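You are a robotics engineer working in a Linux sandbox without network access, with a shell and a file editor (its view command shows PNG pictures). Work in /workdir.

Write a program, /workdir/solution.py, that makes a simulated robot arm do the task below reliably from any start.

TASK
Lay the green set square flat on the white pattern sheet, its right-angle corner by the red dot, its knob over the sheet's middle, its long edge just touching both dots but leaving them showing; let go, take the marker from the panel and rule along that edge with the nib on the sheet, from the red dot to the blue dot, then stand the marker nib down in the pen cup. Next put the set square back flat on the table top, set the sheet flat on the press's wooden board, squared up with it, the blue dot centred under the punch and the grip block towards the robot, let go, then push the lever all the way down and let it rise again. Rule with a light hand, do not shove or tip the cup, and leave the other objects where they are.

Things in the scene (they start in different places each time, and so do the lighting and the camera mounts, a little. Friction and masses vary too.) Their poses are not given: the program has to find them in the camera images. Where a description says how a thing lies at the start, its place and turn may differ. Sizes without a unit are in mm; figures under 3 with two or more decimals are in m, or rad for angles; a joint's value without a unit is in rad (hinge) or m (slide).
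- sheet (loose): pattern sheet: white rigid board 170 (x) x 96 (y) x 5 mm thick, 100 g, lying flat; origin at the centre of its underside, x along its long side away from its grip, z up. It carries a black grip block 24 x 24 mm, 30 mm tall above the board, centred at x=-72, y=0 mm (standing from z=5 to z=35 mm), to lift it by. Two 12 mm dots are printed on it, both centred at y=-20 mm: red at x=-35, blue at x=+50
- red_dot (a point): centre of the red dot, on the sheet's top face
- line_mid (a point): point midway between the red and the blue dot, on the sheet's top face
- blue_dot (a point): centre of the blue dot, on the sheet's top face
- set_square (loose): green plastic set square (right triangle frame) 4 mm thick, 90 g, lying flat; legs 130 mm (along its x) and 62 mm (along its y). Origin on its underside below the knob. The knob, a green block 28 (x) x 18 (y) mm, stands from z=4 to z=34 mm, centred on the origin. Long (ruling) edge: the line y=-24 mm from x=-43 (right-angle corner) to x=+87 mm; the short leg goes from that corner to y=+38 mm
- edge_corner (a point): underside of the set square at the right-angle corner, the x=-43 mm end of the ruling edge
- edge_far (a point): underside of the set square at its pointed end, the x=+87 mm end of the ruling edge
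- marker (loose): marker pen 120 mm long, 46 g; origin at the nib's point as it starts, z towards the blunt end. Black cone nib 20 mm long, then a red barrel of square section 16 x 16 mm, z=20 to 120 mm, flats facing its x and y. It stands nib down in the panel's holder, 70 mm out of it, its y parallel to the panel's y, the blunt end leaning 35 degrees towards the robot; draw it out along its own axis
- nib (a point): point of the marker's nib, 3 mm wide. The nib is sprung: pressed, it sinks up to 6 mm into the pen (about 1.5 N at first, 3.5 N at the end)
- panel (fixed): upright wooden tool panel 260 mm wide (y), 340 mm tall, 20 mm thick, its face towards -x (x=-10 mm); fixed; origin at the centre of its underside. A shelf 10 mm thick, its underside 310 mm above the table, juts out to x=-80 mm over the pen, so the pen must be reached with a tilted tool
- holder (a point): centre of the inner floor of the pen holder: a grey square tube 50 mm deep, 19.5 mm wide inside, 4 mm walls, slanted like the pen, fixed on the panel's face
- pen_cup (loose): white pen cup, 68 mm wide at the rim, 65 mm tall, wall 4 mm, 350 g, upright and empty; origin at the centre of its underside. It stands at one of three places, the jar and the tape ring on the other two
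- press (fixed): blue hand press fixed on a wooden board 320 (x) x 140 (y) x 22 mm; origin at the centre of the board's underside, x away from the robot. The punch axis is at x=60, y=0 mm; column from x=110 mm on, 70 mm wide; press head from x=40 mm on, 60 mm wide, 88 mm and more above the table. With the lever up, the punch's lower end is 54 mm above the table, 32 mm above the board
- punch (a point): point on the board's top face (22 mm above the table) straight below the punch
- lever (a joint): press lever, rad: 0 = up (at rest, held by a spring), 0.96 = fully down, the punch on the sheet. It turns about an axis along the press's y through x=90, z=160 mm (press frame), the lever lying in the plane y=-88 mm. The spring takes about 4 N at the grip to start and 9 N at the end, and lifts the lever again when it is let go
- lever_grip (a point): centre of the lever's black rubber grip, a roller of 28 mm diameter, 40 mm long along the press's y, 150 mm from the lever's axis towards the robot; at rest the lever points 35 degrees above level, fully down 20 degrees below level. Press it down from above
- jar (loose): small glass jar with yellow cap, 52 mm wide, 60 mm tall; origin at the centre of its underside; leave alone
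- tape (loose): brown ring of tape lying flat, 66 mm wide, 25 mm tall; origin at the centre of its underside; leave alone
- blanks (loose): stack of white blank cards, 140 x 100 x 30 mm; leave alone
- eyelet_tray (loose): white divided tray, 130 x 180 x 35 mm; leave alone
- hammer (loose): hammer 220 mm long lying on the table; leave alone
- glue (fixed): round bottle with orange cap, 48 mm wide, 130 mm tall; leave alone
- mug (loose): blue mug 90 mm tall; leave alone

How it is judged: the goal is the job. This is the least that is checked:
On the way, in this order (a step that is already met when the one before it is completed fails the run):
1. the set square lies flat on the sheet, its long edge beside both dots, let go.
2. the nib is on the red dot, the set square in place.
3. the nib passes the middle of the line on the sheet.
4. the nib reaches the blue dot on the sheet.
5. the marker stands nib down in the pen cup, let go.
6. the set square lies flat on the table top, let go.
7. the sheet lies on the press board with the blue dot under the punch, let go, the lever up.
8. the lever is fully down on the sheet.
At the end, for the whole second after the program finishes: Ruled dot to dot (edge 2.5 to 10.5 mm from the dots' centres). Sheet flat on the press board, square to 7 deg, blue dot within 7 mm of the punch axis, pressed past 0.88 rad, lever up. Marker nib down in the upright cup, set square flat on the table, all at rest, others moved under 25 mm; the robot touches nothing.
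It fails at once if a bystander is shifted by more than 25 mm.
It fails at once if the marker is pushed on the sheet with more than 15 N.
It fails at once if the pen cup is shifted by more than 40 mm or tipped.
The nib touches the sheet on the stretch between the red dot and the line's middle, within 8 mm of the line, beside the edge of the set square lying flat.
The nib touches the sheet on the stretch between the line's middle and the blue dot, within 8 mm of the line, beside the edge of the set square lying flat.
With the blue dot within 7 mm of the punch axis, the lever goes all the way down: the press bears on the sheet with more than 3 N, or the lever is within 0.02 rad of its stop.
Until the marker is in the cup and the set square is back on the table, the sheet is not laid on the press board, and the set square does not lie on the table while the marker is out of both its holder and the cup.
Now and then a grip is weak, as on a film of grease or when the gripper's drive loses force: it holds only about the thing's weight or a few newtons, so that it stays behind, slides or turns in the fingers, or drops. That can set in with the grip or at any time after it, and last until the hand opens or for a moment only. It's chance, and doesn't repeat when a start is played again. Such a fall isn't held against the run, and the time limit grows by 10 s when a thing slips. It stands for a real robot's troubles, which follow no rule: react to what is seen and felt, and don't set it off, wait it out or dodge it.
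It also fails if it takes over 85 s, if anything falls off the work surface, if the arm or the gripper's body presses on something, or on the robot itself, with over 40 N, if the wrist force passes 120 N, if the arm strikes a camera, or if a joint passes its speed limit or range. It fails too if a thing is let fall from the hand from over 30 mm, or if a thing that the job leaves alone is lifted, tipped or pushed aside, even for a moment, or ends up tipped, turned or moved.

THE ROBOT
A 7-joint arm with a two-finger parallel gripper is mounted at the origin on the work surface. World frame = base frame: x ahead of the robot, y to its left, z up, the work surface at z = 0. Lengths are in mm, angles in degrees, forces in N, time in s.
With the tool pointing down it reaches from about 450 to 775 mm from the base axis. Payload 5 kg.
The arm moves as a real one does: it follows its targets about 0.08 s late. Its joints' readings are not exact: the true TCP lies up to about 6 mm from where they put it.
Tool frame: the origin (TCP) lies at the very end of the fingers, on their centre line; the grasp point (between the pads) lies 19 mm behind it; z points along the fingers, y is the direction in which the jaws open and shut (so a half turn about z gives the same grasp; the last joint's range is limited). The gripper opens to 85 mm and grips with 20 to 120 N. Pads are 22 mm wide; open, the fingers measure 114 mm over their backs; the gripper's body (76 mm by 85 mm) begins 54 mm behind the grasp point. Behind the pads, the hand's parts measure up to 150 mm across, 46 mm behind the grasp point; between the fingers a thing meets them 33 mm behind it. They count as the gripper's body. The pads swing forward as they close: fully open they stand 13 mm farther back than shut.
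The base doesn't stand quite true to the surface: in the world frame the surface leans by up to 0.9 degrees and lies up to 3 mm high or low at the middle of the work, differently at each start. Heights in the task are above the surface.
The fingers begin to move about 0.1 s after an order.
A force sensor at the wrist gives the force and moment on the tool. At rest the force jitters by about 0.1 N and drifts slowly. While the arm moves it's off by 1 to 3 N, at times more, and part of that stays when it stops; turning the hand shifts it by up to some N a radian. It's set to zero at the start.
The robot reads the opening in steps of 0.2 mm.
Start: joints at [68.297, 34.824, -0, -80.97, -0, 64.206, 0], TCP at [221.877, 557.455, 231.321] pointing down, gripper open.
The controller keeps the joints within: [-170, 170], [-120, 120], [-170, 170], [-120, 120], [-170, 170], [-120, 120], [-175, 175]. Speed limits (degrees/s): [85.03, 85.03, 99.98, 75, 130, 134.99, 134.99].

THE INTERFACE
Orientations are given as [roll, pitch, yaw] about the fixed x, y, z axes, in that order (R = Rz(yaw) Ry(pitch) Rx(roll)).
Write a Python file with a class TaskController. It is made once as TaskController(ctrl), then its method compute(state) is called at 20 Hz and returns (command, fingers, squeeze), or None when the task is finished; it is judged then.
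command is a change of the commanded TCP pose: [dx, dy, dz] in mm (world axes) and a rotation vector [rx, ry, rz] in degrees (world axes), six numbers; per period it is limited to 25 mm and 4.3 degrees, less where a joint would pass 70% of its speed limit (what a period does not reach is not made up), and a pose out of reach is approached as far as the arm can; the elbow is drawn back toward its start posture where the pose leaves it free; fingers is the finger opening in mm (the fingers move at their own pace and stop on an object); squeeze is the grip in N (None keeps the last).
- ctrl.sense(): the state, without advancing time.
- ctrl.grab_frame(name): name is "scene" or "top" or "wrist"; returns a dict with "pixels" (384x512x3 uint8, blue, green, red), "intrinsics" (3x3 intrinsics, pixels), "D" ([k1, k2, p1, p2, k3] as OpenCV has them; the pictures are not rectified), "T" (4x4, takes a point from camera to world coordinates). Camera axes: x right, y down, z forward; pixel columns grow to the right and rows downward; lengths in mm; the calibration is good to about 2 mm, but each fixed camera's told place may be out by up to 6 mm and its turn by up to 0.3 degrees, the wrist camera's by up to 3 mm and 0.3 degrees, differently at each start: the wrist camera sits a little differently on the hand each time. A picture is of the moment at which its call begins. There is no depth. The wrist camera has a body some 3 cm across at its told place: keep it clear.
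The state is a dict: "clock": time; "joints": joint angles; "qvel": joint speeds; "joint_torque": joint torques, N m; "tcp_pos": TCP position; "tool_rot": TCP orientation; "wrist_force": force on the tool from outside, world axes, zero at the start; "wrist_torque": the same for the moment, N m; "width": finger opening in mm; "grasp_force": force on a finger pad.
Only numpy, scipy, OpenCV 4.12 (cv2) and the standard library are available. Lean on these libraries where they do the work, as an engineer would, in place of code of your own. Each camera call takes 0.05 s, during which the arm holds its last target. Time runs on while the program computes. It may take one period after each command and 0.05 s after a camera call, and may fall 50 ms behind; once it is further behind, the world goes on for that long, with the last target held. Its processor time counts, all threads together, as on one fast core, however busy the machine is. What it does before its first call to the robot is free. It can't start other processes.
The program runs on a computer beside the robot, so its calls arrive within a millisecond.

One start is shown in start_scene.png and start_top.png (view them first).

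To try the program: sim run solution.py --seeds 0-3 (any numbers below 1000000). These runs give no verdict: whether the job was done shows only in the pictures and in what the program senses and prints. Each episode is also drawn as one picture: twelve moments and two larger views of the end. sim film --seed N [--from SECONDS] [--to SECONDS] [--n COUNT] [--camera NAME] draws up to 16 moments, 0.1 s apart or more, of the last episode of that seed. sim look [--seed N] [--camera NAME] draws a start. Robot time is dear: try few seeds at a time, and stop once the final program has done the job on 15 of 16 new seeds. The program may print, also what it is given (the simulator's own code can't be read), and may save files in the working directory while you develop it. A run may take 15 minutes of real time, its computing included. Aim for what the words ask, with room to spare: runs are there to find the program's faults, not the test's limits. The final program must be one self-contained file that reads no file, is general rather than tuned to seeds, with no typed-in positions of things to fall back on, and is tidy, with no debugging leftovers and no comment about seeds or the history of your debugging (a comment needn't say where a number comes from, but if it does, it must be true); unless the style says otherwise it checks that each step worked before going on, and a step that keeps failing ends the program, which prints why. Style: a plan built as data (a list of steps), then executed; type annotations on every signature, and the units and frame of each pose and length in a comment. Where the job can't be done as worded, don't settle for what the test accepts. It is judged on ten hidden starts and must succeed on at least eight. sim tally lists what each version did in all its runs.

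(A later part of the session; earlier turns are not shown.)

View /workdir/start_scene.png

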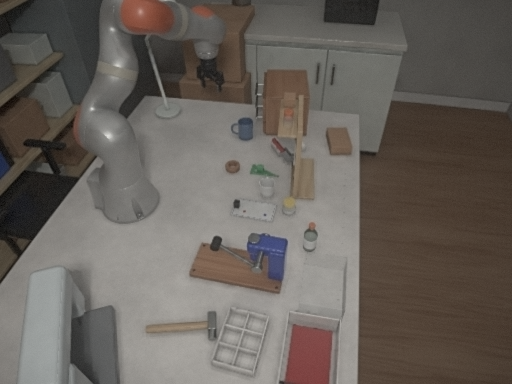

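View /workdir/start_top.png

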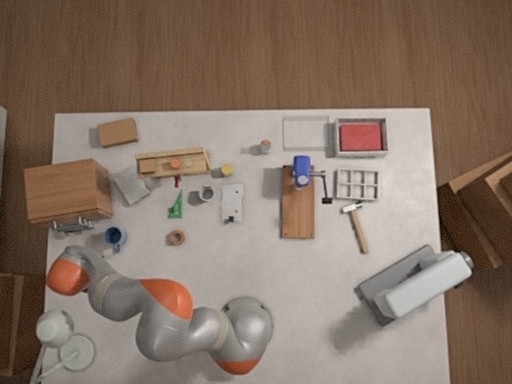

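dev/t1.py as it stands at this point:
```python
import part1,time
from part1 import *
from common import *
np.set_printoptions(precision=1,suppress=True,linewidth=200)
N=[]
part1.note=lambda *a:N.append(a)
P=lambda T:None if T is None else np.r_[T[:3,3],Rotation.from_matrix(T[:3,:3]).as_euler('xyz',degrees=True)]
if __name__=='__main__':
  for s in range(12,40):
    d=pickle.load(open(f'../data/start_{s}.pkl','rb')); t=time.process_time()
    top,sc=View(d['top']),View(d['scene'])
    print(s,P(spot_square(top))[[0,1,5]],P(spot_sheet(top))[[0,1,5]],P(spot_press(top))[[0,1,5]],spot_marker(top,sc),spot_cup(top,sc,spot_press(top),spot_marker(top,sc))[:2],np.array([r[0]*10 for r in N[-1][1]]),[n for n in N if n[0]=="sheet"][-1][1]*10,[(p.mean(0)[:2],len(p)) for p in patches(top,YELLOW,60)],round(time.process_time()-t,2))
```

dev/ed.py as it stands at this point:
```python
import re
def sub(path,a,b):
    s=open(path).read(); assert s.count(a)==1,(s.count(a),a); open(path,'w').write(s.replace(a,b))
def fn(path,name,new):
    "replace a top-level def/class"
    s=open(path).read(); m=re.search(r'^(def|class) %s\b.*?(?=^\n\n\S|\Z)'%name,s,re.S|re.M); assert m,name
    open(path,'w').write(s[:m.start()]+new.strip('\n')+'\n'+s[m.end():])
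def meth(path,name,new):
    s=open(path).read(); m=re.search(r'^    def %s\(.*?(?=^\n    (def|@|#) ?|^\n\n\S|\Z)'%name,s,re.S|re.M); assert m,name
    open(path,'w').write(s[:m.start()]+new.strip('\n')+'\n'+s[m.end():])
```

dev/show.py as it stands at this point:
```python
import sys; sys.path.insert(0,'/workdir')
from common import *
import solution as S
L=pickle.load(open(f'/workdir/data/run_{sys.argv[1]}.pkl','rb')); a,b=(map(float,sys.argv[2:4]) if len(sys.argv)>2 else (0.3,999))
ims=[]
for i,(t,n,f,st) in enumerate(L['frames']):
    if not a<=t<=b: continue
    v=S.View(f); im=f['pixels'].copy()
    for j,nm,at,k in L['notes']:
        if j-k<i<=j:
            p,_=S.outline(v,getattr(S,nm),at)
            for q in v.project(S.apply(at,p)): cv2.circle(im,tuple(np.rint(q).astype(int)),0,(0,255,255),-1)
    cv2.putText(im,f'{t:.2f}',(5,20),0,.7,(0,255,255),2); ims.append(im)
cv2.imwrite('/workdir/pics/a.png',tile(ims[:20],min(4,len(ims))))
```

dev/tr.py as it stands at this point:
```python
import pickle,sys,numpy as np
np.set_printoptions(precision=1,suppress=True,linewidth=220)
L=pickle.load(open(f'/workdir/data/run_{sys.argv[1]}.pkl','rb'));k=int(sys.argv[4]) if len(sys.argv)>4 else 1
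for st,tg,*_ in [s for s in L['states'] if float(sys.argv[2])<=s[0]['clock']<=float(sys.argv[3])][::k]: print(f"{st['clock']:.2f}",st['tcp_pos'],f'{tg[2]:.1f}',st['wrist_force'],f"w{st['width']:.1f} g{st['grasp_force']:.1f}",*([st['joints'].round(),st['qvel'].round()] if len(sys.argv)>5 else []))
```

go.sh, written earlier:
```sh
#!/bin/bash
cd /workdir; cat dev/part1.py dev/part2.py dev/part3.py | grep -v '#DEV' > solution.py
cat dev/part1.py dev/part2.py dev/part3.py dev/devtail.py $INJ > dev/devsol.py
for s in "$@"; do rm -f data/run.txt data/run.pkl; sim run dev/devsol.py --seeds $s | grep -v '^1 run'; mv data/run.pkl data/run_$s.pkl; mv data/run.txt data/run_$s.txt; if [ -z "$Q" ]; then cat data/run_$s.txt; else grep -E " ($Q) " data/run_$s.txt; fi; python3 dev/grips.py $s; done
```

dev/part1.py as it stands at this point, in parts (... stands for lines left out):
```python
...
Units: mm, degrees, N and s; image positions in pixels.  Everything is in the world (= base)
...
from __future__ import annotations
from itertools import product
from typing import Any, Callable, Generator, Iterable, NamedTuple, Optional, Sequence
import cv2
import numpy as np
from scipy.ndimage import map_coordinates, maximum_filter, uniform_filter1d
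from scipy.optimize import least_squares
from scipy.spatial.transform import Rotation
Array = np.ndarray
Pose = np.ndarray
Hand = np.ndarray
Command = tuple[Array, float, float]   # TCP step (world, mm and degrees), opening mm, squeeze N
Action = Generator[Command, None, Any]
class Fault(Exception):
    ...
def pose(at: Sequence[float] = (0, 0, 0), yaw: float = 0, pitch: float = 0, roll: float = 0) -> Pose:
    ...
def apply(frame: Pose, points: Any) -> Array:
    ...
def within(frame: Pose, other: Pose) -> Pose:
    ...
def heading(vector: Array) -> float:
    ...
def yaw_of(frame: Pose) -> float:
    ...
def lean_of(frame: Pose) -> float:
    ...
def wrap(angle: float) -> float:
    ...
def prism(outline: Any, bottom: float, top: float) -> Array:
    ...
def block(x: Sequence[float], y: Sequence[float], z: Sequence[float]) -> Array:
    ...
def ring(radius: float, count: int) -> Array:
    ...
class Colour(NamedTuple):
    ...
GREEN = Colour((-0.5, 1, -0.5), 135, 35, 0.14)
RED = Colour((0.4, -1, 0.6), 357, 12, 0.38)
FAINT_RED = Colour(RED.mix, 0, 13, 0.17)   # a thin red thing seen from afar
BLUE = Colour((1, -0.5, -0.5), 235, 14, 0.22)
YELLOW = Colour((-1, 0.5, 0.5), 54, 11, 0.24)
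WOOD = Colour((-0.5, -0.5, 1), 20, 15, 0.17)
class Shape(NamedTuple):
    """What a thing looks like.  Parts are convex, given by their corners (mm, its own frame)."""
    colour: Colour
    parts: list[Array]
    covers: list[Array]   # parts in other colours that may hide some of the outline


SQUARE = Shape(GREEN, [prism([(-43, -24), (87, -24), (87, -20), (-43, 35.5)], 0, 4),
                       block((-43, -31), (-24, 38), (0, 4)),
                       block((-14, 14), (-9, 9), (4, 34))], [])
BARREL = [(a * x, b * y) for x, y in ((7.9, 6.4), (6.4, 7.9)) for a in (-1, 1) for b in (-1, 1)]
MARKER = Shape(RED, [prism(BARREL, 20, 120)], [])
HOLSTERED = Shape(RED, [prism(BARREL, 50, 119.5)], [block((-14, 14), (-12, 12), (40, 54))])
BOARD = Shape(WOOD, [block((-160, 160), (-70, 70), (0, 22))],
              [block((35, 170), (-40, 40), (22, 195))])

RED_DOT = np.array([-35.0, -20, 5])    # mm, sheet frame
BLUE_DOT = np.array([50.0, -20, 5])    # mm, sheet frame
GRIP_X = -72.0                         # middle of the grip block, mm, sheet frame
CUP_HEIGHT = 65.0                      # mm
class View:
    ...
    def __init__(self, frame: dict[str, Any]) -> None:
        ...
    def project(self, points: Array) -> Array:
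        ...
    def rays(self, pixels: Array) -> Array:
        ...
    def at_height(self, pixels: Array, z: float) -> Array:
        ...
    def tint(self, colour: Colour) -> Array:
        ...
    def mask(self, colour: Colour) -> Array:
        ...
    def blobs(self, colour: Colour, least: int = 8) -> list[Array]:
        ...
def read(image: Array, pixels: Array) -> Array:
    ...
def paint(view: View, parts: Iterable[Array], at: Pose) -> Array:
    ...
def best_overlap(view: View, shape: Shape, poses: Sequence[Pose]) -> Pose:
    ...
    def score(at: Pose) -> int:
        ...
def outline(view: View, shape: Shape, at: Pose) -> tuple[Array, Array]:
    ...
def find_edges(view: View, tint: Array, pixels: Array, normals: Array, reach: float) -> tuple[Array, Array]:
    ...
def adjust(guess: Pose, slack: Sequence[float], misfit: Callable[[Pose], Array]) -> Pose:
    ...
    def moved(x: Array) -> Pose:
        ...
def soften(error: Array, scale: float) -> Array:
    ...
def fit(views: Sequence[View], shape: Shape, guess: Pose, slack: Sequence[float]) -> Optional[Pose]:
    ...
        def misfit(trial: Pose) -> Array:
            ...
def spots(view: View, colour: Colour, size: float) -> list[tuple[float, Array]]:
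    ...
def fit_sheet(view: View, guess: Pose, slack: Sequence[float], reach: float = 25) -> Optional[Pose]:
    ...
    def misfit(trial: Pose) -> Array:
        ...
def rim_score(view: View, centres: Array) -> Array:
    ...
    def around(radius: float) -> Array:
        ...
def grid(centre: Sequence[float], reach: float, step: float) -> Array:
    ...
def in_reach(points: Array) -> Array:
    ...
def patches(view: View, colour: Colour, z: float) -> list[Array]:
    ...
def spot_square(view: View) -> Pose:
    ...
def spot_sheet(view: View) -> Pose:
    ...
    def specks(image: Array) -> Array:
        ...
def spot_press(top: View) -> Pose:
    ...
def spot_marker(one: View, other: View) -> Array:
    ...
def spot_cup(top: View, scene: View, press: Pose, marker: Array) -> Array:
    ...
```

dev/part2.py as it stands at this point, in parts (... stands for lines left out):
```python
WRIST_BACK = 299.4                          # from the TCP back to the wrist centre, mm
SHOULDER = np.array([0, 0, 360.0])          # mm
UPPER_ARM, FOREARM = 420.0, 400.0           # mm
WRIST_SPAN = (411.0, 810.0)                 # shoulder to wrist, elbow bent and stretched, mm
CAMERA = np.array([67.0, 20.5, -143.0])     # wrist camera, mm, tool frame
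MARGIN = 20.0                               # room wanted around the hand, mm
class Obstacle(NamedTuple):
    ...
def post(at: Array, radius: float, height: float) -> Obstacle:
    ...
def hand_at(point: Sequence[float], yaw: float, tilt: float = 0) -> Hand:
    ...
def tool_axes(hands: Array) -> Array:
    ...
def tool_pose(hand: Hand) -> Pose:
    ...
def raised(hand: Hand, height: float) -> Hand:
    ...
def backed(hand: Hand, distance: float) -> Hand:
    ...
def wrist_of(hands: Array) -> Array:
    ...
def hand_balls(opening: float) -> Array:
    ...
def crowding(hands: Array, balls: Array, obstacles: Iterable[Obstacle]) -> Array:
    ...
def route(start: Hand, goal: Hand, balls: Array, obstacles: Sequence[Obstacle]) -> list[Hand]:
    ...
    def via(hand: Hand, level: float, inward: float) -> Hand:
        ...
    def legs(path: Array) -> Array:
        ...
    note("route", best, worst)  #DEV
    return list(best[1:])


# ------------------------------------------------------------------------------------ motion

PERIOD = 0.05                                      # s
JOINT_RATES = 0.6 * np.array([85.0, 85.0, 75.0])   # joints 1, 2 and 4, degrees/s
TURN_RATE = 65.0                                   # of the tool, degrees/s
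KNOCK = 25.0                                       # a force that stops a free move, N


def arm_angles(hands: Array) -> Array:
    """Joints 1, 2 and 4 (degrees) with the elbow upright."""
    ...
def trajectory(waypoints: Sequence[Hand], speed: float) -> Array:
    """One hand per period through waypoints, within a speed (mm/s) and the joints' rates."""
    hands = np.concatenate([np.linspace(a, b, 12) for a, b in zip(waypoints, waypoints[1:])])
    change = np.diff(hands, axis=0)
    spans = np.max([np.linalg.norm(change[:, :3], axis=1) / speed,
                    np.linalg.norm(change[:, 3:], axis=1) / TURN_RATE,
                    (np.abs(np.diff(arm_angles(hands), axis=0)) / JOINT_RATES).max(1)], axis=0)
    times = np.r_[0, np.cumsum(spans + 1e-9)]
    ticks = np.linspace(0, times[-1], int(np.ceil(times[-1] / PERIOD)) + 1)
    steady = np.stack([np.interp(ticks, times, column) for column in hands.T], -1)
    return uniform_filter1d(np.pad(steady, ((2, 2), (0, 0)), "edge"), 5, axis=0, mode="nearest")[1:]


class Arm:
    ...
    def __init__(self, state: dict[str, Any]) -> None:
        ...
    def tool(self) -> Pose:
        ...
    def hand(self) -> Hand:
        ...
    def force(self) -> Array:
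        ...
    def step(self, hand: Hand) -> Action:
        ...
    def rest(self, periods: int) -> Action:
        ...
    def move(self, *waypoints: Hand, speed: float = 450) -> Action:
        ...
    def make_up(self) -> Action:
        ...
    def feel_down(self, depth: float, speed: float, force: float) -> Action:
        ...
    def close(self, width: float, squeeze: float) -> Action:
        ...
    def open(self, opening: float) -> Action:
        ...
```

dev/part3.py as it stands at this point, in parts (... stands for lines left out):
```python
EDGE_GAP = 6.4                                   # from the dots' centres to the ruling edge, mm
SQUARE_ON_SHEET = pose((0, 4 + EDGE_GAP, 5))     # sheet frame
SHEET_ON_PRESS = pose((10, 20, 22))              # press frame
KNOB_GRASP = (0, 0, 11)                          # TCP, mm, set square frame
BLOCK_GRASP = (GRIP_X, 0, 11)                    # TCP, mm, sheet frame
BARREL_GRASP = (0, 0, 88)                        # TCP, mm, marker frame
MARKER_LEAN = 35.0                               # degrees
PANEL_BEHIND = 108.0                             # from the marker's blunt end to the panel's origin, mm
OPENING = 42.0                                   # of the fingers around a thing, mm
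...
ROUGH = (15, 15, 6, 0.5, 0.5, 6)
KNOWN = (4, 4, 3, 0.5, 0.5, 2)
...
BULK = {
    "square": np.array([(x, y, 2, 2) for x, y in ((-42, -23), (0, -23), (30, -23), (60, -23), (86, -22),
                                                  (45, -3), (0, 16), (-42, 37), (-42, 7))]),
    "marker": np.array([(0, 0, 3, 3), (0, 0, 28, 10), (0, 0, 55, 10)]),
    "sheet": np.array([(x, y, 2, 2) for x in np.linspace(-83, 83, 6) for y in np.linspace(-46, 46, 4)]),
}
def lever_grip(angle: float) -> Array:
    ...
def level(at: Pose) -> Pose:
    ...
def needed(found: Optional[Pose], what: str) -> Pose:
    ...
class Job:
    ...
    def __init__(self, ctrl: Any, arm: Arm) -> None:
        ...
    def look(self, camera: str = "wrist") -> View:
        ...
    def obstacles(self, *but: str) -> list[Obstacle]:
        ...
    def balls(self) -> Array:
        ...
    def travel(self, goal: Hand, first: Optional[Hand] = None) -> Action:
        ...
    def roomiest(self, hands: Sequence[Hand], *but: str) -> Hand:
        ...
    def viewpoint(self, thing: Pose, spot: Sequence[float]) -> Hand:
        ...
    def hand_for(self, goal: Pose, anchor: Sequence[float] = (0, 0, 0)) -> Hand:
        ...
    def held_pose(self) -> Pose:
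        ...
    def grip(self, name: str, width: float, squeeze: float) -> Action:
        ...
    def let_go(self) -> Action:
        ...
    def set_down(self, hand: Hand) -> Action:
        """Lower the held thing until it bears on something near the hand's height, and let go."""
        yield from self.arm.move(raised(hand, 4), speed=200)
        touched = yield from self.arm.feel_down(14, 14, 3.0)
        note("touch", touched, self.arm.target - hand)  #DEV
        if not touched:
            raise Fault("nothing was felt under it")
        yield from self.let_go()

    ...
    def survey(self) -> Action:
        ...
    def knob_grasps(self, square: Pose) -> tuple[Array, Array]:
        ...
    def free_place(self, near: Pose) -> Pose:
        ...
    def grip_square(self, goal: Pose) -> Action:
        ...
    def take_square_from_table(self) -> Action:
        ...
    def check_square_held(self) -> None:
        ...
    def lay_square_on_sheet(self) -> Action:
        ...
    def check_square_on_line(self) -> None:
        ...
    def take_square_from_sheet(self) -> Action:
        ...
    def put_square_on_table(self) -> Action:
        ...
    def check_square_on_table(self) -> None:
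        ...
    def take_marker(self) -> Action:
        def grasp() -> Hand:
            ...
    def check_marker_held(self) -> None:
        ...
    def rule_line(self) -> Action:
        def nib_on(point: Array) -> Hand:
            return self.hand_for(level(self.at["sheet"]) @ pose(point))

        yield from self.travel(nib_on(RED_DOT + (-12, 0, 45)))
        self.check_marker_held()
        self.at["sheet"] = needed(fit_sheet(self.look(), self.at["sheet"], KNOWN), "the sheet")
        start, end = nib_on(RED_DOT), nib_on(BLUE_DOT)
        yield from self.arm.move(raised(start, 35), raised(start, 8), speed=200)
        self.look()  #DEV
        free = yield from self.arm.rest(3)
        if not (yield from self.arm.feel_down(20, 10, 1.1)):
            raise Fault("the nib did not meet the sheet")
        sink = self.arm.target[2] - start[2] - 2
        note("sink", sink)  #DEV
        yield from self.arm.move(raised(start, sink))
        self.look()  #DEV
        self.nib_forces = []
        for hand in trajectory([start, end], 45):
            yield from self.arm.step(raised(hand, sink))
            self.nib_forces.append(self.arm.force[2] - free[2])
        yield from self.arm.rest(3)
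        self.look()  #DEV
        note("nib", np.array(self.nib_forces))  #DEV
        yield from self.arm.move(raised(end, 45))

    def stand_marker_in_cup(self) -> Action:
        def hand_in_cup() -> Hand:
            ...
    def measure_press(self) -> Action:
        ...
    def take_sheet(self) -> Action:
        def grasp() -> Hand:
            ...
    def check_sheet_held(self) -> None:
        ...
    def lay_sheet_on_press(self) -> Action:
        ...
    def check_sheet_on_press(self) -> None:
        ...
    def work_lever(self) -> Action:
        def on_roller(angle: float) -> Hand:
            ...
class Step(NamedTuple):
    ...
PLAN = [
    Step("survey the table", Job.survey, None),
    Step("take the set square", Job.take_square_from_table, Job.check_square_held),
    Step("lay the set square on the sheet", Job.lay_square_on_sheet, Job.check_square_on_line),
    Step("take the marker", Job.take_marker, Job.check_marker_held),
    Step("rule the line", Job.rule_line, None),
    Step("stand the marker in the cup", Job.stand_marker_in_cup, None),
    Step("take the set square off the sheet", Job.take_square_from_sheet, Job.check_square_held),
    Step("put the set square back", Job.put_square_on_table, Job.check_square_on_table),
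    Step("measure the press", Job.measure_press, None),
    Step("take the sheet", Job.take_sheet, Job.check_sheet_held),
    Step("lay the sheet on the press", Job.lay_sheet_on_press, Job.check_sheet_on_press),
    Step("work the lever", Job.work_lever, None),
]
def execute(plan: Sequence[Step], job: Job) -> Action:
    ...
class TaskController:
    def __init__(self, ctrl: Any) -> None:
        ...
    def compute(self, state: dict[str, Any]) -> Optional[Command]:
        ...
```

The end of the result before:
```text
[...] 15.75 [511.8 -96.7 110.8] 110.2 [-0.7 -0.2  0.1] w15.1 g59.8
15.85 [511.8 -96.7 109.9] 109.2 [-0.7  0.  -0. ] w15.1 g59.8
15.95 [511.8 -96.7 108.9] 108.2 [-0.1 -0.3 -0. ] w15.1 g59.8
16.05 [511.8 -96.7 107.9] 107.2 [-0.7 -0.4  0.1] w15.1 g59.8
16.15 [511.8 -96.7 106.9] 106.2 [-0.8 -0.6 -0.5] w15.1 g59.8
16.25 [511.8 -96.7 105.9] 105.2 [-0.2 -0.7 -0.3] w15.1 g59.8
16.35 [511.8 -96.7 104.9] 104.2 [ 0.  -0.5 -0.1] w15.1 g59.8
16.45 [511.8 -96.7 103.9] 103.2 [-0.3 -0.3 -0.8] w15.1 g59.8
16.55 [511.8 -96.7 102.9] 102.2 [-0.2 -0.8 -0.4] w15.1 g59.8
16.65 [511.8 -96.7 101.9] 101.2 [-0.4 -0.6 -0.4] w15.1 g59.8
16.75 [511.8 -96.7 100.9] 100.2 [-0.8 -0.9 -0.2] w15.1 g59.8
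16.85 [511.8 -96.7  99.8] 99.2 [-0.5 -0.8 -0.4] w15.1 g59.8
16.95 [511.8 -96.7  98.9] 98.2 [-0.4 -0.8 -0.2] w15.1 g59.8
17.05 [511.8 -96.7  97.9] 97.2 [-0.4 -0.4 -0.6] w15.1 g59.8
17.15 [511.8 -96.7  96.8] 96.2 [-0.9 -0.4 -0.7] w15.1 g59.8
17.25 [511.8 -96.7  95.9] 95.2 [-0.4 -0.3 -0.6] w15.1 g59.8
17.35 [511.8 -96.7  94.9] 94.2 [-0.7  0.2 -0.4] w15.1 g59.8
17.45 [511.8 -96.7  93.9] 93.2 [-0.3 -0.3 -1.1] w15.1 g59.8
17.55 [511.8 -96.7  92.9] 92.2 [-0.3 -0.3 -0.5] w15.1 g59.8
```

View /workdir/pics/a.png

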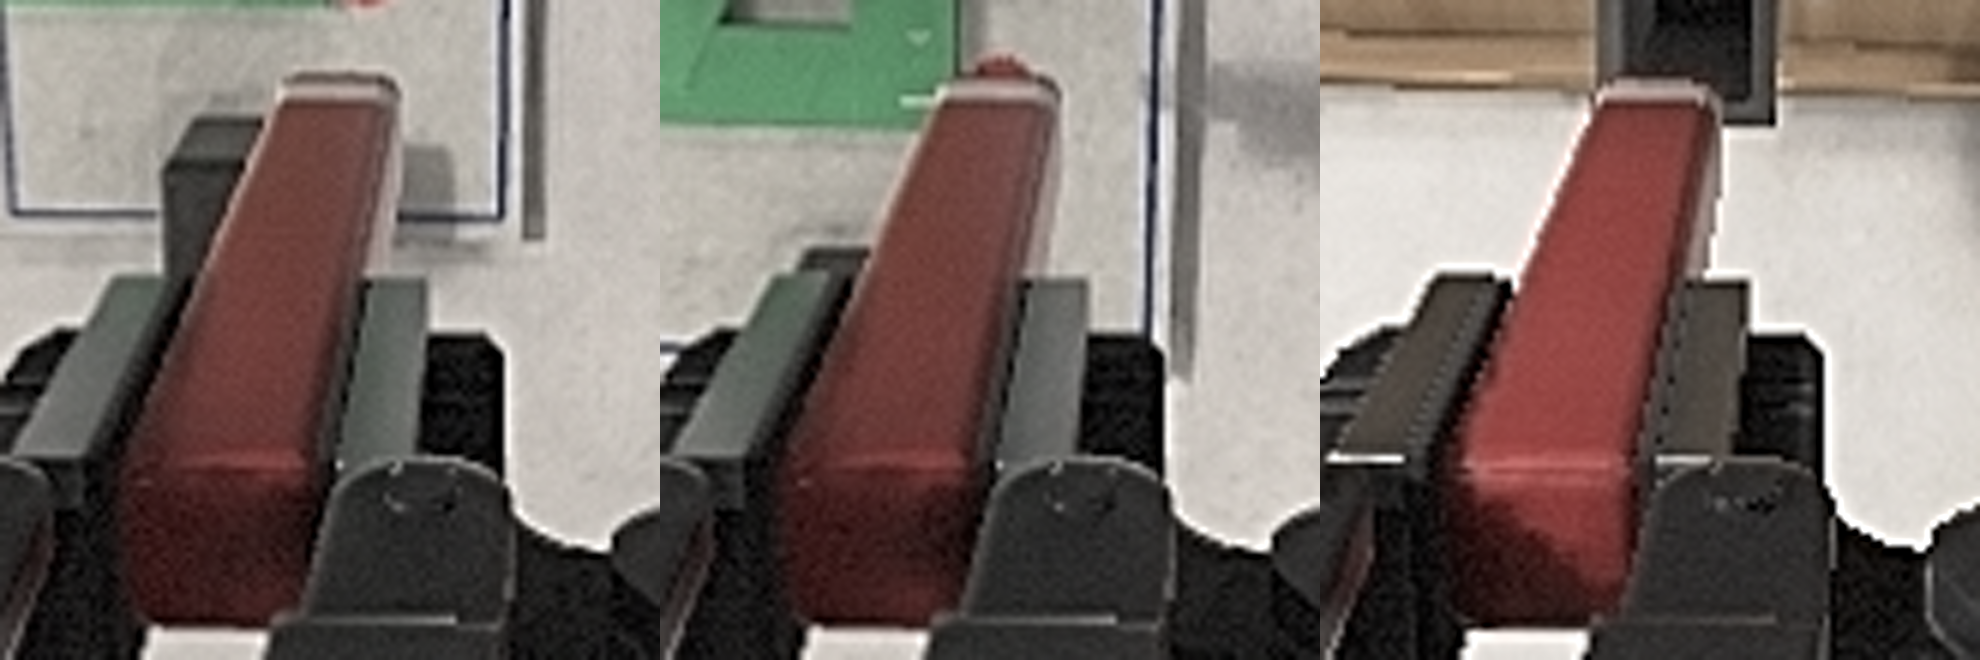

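```bash
cd /workdir/dev; cat > c4.py <<'E'
from t1 import *
L=pickle.load(open('../data/run_2.pkl','rb'))
F={round(f[0],2):f[2] for f in L['frames']}
def orth(v,at,x0,x1,y0,y1,z,k):
    X,Y=np.meshgrid(np.arange(x0,x1,1/k),np.arange(y1,y0,-1/k)); uv=v.project(apply(at,np.stack([X,Y,X*0+z],-1))).astype(np.float32)
    im=cv2.remap(v.image,uv[...,0],uv[...,1],cv2.INTER_CUBIC).clip(0,255).astype(np.uint8)
    for x in range(x0,x1,10):
        for y in range(y1,y0,-10): cv2.circle(im,((x-x0)*k,(y1-y)*k),2 if x or y else 5,(0,255,255),-1)
    return im
v=View(F[7.7]); a=orth(v,pose((540.2,-60.7,7),2.9),-60,100,-40,50,4,10)
v=View(F[2.25]); b=orth(v,pose((451.3,326.1,5.7),7.9),-60,100,-40,50,4,10)
cv2.imwrite('../pics/a.png',tile([a,b],1))
E
python3 c4.py
```

View /workdir/pics/a.png

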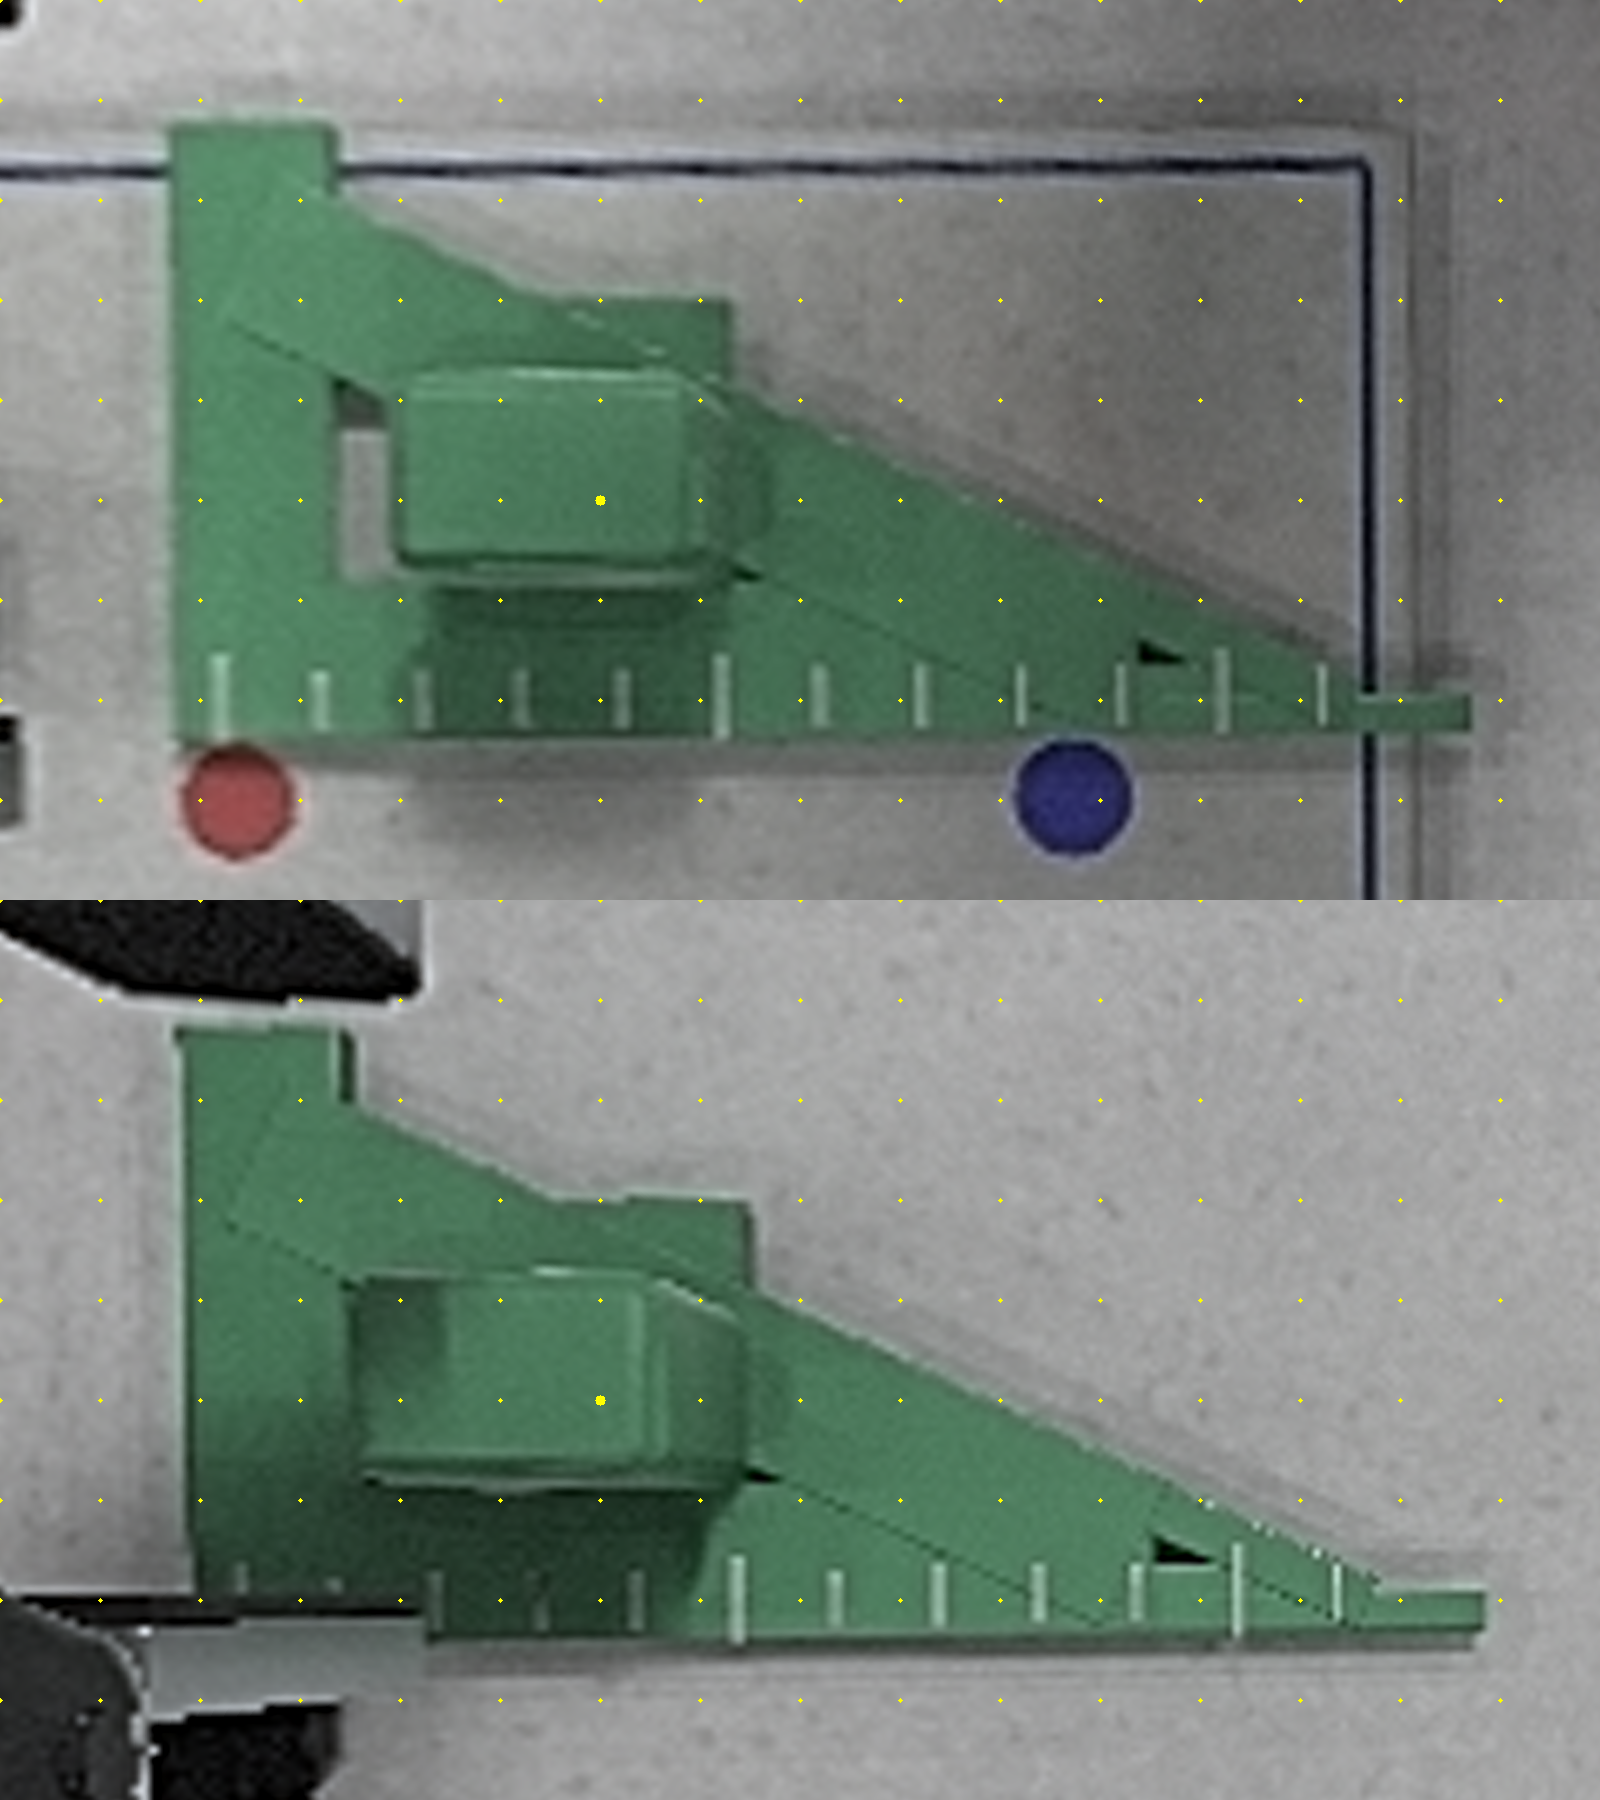

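```bash
cd /workdir/dev; python3 - <<'E'
from ed import *
p='part1.py'
sub(p,'''[prism([(-43, -24), (87, -24), (87, -20), (-43, 35.5)], 0, 4),
                       block((-43, -31), (-24, 38), (0, 4)),
''','''[prism([(-43, -24), (86, -24), (-43, 37.6)], 0, 4),
                       block((-43, -27), (28, 38), (0, 4)),
                       block((-13, 13), (5, 20), (0, 4)),
                       block((74, 87), (-24, -20), (0, 4)),
''')
sub(p,"MARKER = Shape(RED, [prism(BARREL, 20, 120)], [])","MARKER = Shape(RED, [prism(BARREL, 29, 119.5)], [])   # a pale collar lies between the red and the nib")
sub(p,"block((-160, 160), (-70, 70), (0, 22))","block((-159.5, 159.5), (-69.5, 69.5), (0, 21.5))")
p='part2.py'
sub(p,"JOINT_RATES = 0.6 *","JOINT_RATES = 0.5 *")
sub(p,"    spans = np.max([","    turns = np.abs(np.diff(arm_angles(hands), axis=0))\n    turns[:, 0] += 1.1 * np.abs(change[:, 4])   # tilting swings the elbow aside\n    spans = np.max([")
sub(p,"(np.abs(np.diff(arm_angles(hands), axis=0)) / JOINT_RATES)","(turns / JOINT_RATES)")
p='part3.py'
sub(p,"feel_down(14, 14, 3.0)","feel_down(14, 9, 3.0)")
sub(p,"feel_down(20, 10, 1.1)","feel_down(24, 10, 1.1)")
E
./go.sh 2; python3 show.py 2 12 99
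```

View /workdir/pics/a.png

```text
seed 2: ran (28.33 s, 0.08 s of it while the program computed)
  peaks (forces smoothed over 0.04 s; joint_speed as a share of its limit): {'wrist_N': 8.66, 'joint_speed': 0.61}
  printed:
    take the set square off the sheet it slipped out of the fingers
seed 2 drawn, picture: /workdir/pics/film_48_2.png
0.00 step survey the table
0.00 fit SQUARE [465.5 325.9   0.2  -0.   -0.    8.7] 27 27
0.00 sheet [0.3 0.8]
0.00 fit BOARD [ 552.  -290.6    0.     0.    -0.     6.5] 52 57
0.00 cup [ 13.4 675.   30. ] [  7.6 460.  -80. ] [   9.2  750.  -140. ] [  3.9 625.  165. ] [  7.7 520.  135. ]
1.68 fit HOLSTERED [658.8 259.1 101.4   1.5 -38.   -8.3] 24 31
1.68 fit SQUARE [453.6 326.8   6.6  -0.1   0.    8.7] 75 101
1.68 step take the set square
1.68 tilt [453.6 326.8  17.6   8.7   0. ] [    0.      5.      5.     10.     10.     15.5    15.     20.     25.    933.6 10788.8] [    0.      5.      5.     10.     10.     15.     15.     20.   3461.4 25674.5 63607.7] True
2.48 fit SQUARE [453.3 326.3   6.5  -0.1  -0.    8.7] 121 129
4.08 fit SQUARE [453.5 326.7  61.2  -0.1  -0.5   8.5] 85 149
4.08 step lay the set square on the sheet
5.58 dots [537.8 -70.8   1.8  -0.    0.    3.1] [ 0. -0. -0.  0.]
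5.58 fit SQUARE [513.  -30.1  60.3  -0.1  -0.2   4.1] 85 149
6.98 touch True [ 0.   0.   1.4 -0.  -0. ]
7.88 dots [537.9 -71.3   1.9  -0.    0.    3.4] [-0. -0.  0.  0.]
7.88 fit SQUARE [536.9 -60.8   7.1   0.   -0.    3.2] 122 127
7.88 gaps [6.7 6.4] [-0.4 10.6  5.2]
7.88 step take the marker
10.63 fit HOLSTERED [653.4 258.3 111.8   1.5 -36.1  -8. ] 66 69
12.48 fit MARKER [612.1 263.2 164.6   1.2 -35.4  -8.4] 38 70
12.48 step rule the line
14.88 fit MARKER [491.4 -92.8  45.8  -0.1  -1.7   2.5] 53 71
14.88 dots [538.1 -71.7   1.7  -0.    0.    3.5] [-0.  0.  0. -0.]
17.78 sink -13.328560124127094
20.43 nib [2.3 2.3 1.9 2.1 2.4 1.3 0.7 1.6 1.6 2.3 1.7 2.1 1.6 1.1 2.  1.3 1.2 1.2 1.7 1.8 2.1 2.2 1.8 1.  1.  1.5 1.8 1.7 1.8 1.7 2.4 2.3 2.  2.1 1.7 1.8 2.5 2.1 2.  2.1 1.7 1.7]
20.93 step stand the marker in the cup
21.83 rim 0.7100075 [-9.  3.  0.]
23.28 touch True [ 0.   0.  -5.9  0.  -0. ]
24.38 step take the set square off the sheet
24.38 tilt [536.9 -60.8  18.1   3.2   0. ] [    0.      5.      5.     10.     10.     15.     15.     20.   9176.3 39226.4 84599.2] [    0.      5.      5.     10.     10.     15.5    15.     20.     25.    933.6 10788.8] True
25.63 fit SQUARE [537.3 -60.9   8.4   0.1  -0.1   3.3] 119 131
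grips: 3.6-7.0s F49..49 w17.0..17.0 | 11.7-23.3s F60..60 w15.1..15.1 | 26.7-27.0s F0..49 w9.3..17.7
```

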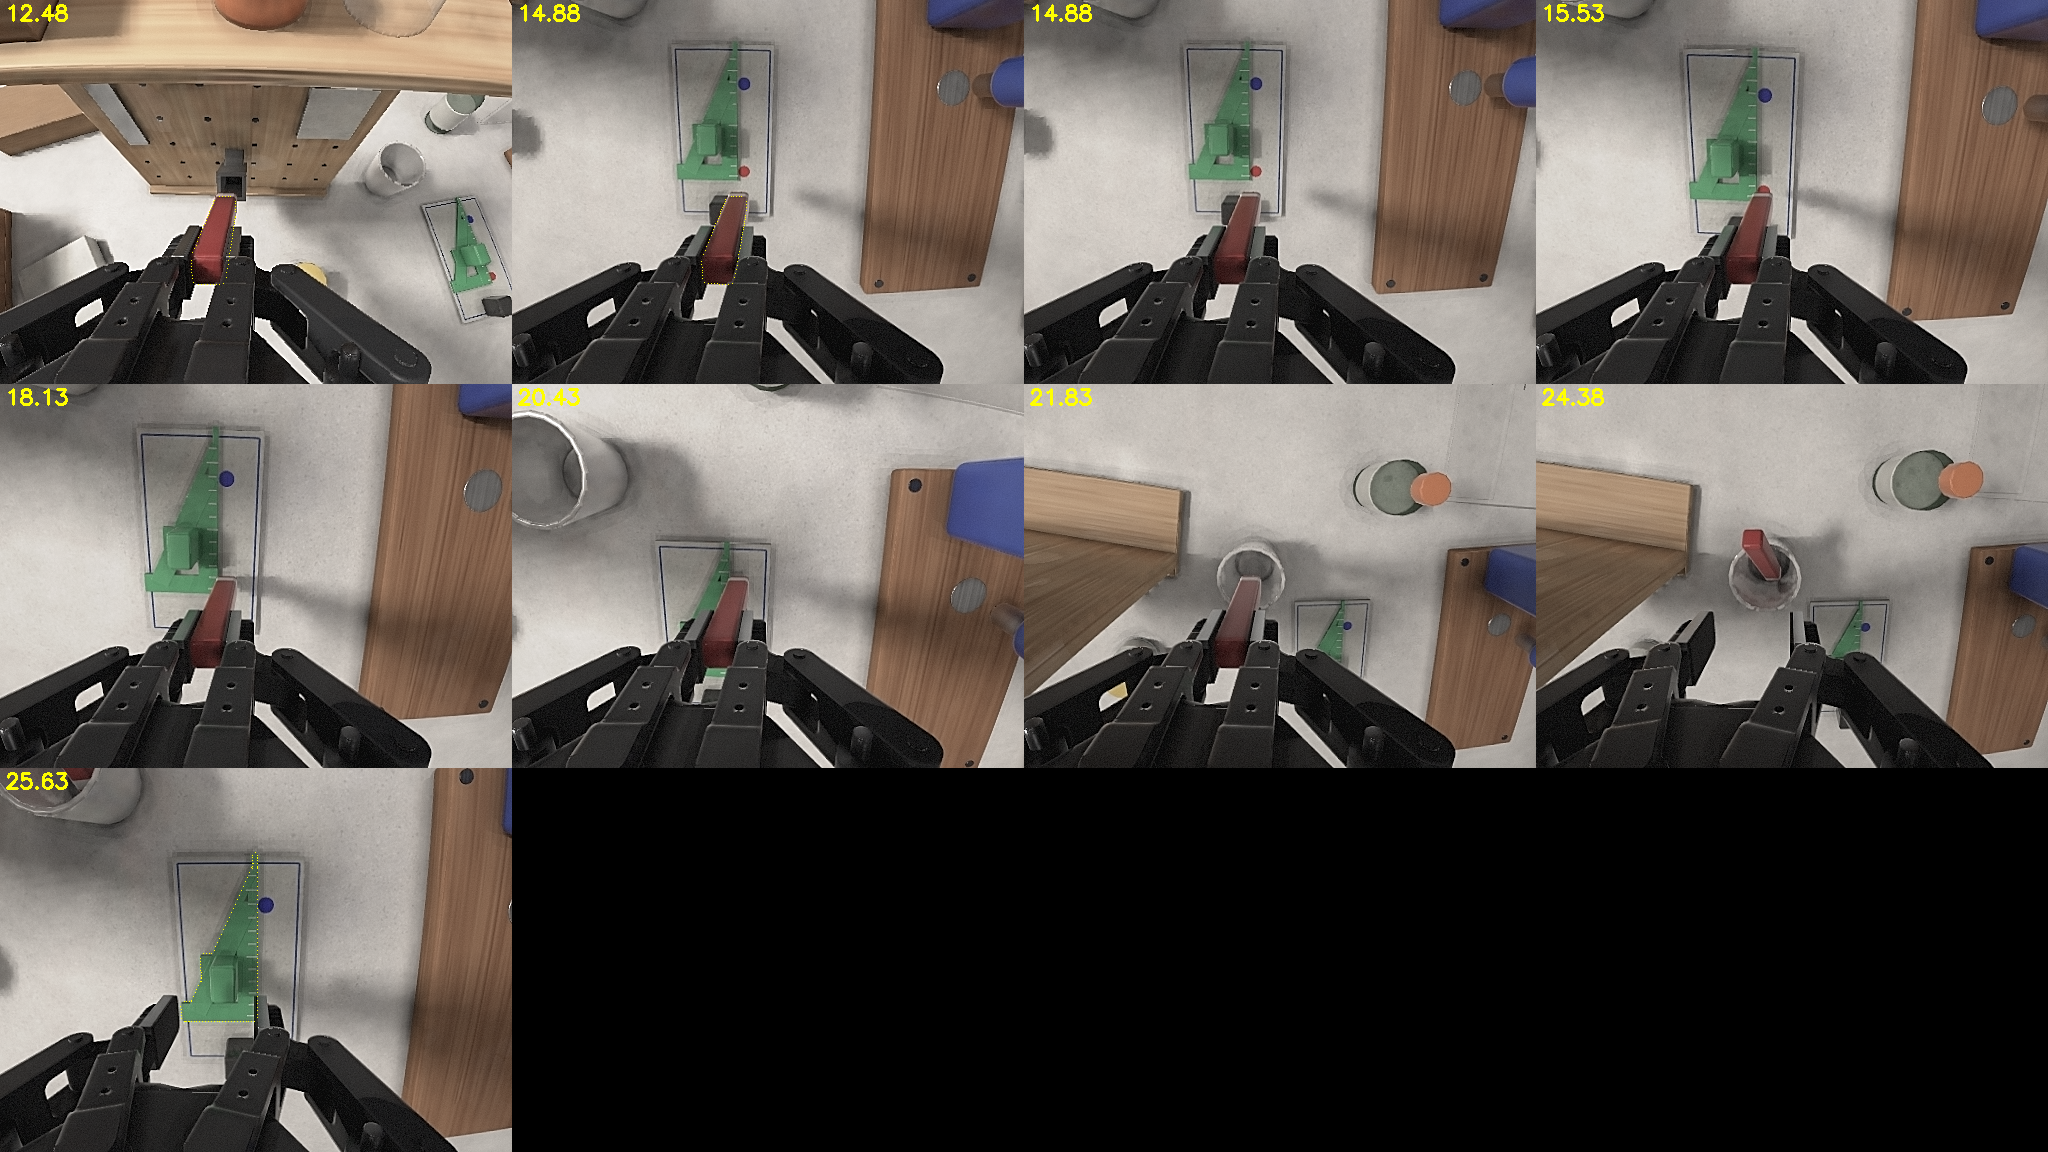

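```bash
cd /workdir/dev; python3 tr.py 2 26.4 27.1; cat > c5.py <<'E'
from t1 import *
def jac(q):
    R=np.eye(3);p=np.zeros(3);A=[];O=[]
    for a,ax,l in zip(q,[(0,0,1),(0,1,0),(0,0,1),(0,-1,0),(0,0,1),(0,1,0),(0,0,1)],[360,0,420,0,400,0,299.4]):
        ax=np.array(ax,float);A.append(R@ax);O.append(p);R=R@cv2.Rodrigues(ax*a)[0];p=p+R[:,2]*l
    A=np.array(A);return np.r_[np.cross(A,p-np.array(O)).T/1000,A.T],p,R
for name,S in (('p1',[s[0] for s in pickle.load(open('../data/p1_2.pkl','rb'))[1]]),('run',[s[0] for s in pickle.load(open('../data/run_2.pkl','rb'))['states']])):
    q0=np.radians(S[0]['joints'])
    for i in range(0,min(len(S)-6,300),6):
        a,b=np.radians(S[i]['joints']),np.radians(S[i+6]['joints']); J,p,R=jac((a+b)/2); n=np.linalg.svd(J)[2][-1]; n*=np.sign(n[2])
        if abs(b-a).max()>.05: print(name,round(S[i]['clock'],2),np.degrees(a).round(),'move %.1f null %.2f  err %.1f q3 %.1f'%(np.degrees(np.linalg.norm(b-a)),np.degrees(n@(b-a)),np.degrees(n@(q0-a)),np.degrees(a[2])))
E
python3 c5.py
```

```text
26.43 [537.3 -60.9  19.3] 19.4 [-0.7 -0.7 -0.4] w36.1 g0.0
26.48 [537.4 -60.9  19.4] 19.4 [-0.8 -0.7 -0.4] w28.7 g0.0
26.53 [537.4 -60.9  19.3] 19.4 [-0.8 -0.6 -0.4] w21.2 g0.0
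26.58 [537.4 -60.9  19.5] 19.4 [-1.8 -0.9  9.9] w17.0 g49.0
26.63 [537.4 -60.8  19.5] 19.4 [-2.1 -0.5  7.7] w17.0 g48.9
26.68 [537.4 -60.8  19.5] 19.4 [-2.2 -0.6  7.6] w17.0 g48.9
26.73 [537.4 -60.8  19.8] 21.6 [-0.8 -0.6 -2.7] w17.0 g48.8
26.78 [537.2 -60.8  21.4] 26.0 [-0.6 -0.8 -2. ] w17.0 g49.0
26.83 [537.1 -60.8  25. ] 32.6 [-0.9 -0.4 -2.6] w17.5 g23.8
26.88 [537.1 -60.8  30.9] 41.4 [-0.4 -1.1 -3.9] w17.7 g10.4
26.93 [537.1 -60.9  39.1] 52.4 [-2.1 -0.4 -3.9] w17.7 g7.6
26.98 [537.3 -60.8  48.9] 61.2 [-2.3 -0.1 -1.4] w17.4 g0.0
27.03 [537.4 -60.8  58. ] 67.8 [-0.9  0.1  1.4] w9.3 g0.0
p1 4.65 [ 65.  32.  -1. -86.   1.  61.   2.] move 10.7 null 0.31  err -1.3 q3 -1.0
p1 4.95 [ 61.  29.  -4. -92.   2.  57.   6.] move 13.8 null 0.96  err -2.0 q3 -4.3
p1 5.25 [ 54.  26. -10. -98.   4.  51.  11.] move 11.4 null 1.64  err -3.5 q3 -9.8
p1 5.55 [ 46.  26. -15. -99.   5.  48.  16.] move 5.8 null 2.12  err -5.4 q3 -15.1
p1 6.3 [ 41.  27. -15. -98.   4.  46.  21.] move 21.8 null 1.87  err -9.8 q3 -15.4
p1 6.6 [  48.   24.  -20. -105.   -5.   33.   32.] move 27.0 null 1.48  err -14.0 q3 -20.1
p1 6.9 [  59.   24.  -30. -110.  -16.   22.   46.] move 18.5 null 0.80  err -23.5 q3 -30.4
p1 7.5 [  69.   26.  -41. -112.  -22.   15.   56.] move 9.5 null 0.39  err -27.5 q3 -40.8
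p1 7.95 [  64.   24.  -35. -111.  -20.   18.   52.] move 25.3 null 1.24  err -19.1 q3 -35.3
p1 8.25 [  51.   23.  -23. -107.  -12.   27.   40.] move 29.4 null 1.66  err -14.9 q3 -22.6
p1 8.55 [  39.   25.  -12. -101.   -1.   42.   25.] move 18.7 null 1.35  err -16.2 q3 -12.3
p1 8.85 [  27.   27.  -10. -102.    5.   49.   14.] move 6.0 null 1.48  err -18.0 q3 -10.1
p1 9.6 [  21.   27.   -9. -103.    5.   50.   10.] move 15.5 null 1.16  err -20.4 q3 -8.6
p1 9.9 [  12.   31.   -8. -106.    6.   44.    0.] move 6.3 null 0.88  err -20.2 q3 -8.3
p1 15.15 [  -0.   33.   -2. -106.    2.   41.   -4.] move 16.4 null 0.41  err -28.5 q3 -2.4
p1 15.45 [ -11.   34.   -3. -103.    2.   44.  -15.] move 15.9 null 0.46  err -28.5 q3 -2.7
run 0.0 [ 68.  35.   0. -81.  -0.  64.   0.] move 7.8 null 0.08  err 0.0 q3 0.0
run 0.48 [ 66.  32.  -2. -86.   1.  61.   2.] move 14.4 null 0.61  err -0.3 q3 -2.0
run 0.78 [ 59.  27.  -7. -94.   3.  55.   7.] move 11.0 null 1.22  err -1.3 q3 -6.6
run 1.08 [ 53.  25. -11. -99.   4.  51.  11.] move 9.8 null 1.75  err -3.0 q3 -11.1
run 1.38 [ 47.  26. -15. -99.   5.  48.  16.] move 6.0 null 2.16  err -4.9 q3 -15.4
run 1.68 [ 42.  27. -17. -98.   5.  46.  20.] move 6.0 null 2.07  err -7.1 q3 -17.0
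run 2.03 [ 42.  32. -14. -98.   6.  45.  20.] move 12.2 null 1.69  err -9.2 q3 -13.7
run 2.68 [ 41.  44.  -7. -94.   8.  42.  21.] move 6.4 null 1.30  err -12.0 q3 -7.4
run 3.58 [ 39.  49.  -5. -94.   6.  37.  22.] move 5.6 null 0.95  err -15.3 q3 -4.9
run 4.23 [ 39.  43.  -4. -94.   4.  43.  24.] move 10.3 null 0.70  err -17.6 q3 -4.5
run 4.53 [ 33.  38.  -5. -98.   4.  44.  19.] move 17.1 null 0.79  err -19.1 q3 -4.5
run 4.83 [  21.   35.   -5. -103.    4.   42.    8.] move 16.2 null 0.77  err -20.3 q3 -4.7
run 5.13 [   9.   35.   -5. -104.    4.   42.   -3.] move 12.5 null 0.67  err -20.3 q3 -5.0
run 5.83 [  -1.   40.   -4. -101.    4.   39.  -11.] move 8.6 null 0.69  err -17.7 q3 -4.2
run 7.33 [ -5.  48.  -2. -97.   3.  36. -12.] move 8.0 null 0.44  err -20.3 q3 -2.4
run 7.63 [ -5.  41.  -2. -99.   2.  41. -12.] move 5.2 null 0.43  err -23.9 q3 -2.4
run 7.98 [  -5.   37.   -2. -102.    2.   41.  -12.] move 7.9 null 0.36  err -25.6 q3 -2.2
run 8.28 [  -2.   34.   -2. -105.    2.   37.   -8.] move 13.3 null 0.27  err -25.7 q3 -2.0
run 8.58 [   4.   30.   -3. -109.    2.   30.    0.] move 15.1 null 0.17  err -25.0 q3 -2.9
run 8.88 [  13.   27.   -6. -112.    0.   25.    9.] move 18.6 null 0.53  err -23.8 q3 -6.1
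run 9.18 [  24.   26.  -12. -114.   -4.   20.   21.] move 22.2 null 0.59  err -23.6 q3 -12.3
run 9.48 [  39.   26.  -22. -114.   -8.   16.   34.] move 23.2 null 0.85  err -25.1 q3 -21.8
run 9.78 [  54.   29.  -33. -114.  -12.   14.   46.] move 8.7 null 0.78  err -28.0 q3 -33.0
run 10.13 [  60.   30.  -37. -113.  -13.   14.   51.] move 9.9 null 0.62  err -26.0 q3 -37.2
run 10.43 [  63.   32.  -37. -107.  -13.   20.   53.] move 4.2 null 1.39  err -22.1 q3 -36.7
run 10.78 [  63.   33.  -36. -104.  -13.   23.   54.] move 8.3 null 1.20  err -24.2 q3 -35.6
run 11.98 [  59.   35.  -32. -102.  -15.   21.   55.] move 7.5 null 1.09  err -25.0 q3 -32.2
run 12.63 [  62.   29.  -33. -105.  -18.   25.   57.] move 14.8 null 1.13  err -21.7 q3 -33.4
run 12.93 [  53.   25.  -27. -108.  -15.   25.   49.] move 21.1 null 0.86  err -21.4 q3 -27.5
run 13.23 [  40.   23.  -20. -110.  -10.   26.   35.] move 20.6 null 0.70  err -21.8 q3 -19.8
run 13.53 [  28.   22.  -13. -111.   -4.   28.   22.] move 18.2 null 0.65  err -23.0 q3 -13.3
run 13.83 [  17.   22.   -9. -111.    1.   31.    9.] move 15.5 null 0.36  err -24.3 q3 -8.9
run 14.13 [   8.   24.   -7. -110.    4.   36.   -2.] move 13.5 null 0.52  err -24.9 q3 -6.5
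run 14.43 [   0.   27.   -6. -107.    5.   41.  -11.] move 11.6 null 0.78  err -24.9 q3 -5.6
run 15.13 [  -7.   32.   -5. -102.    3.   47.  -18.] move 5.3 null 0.75  err -24.2 q3 -5.1
```

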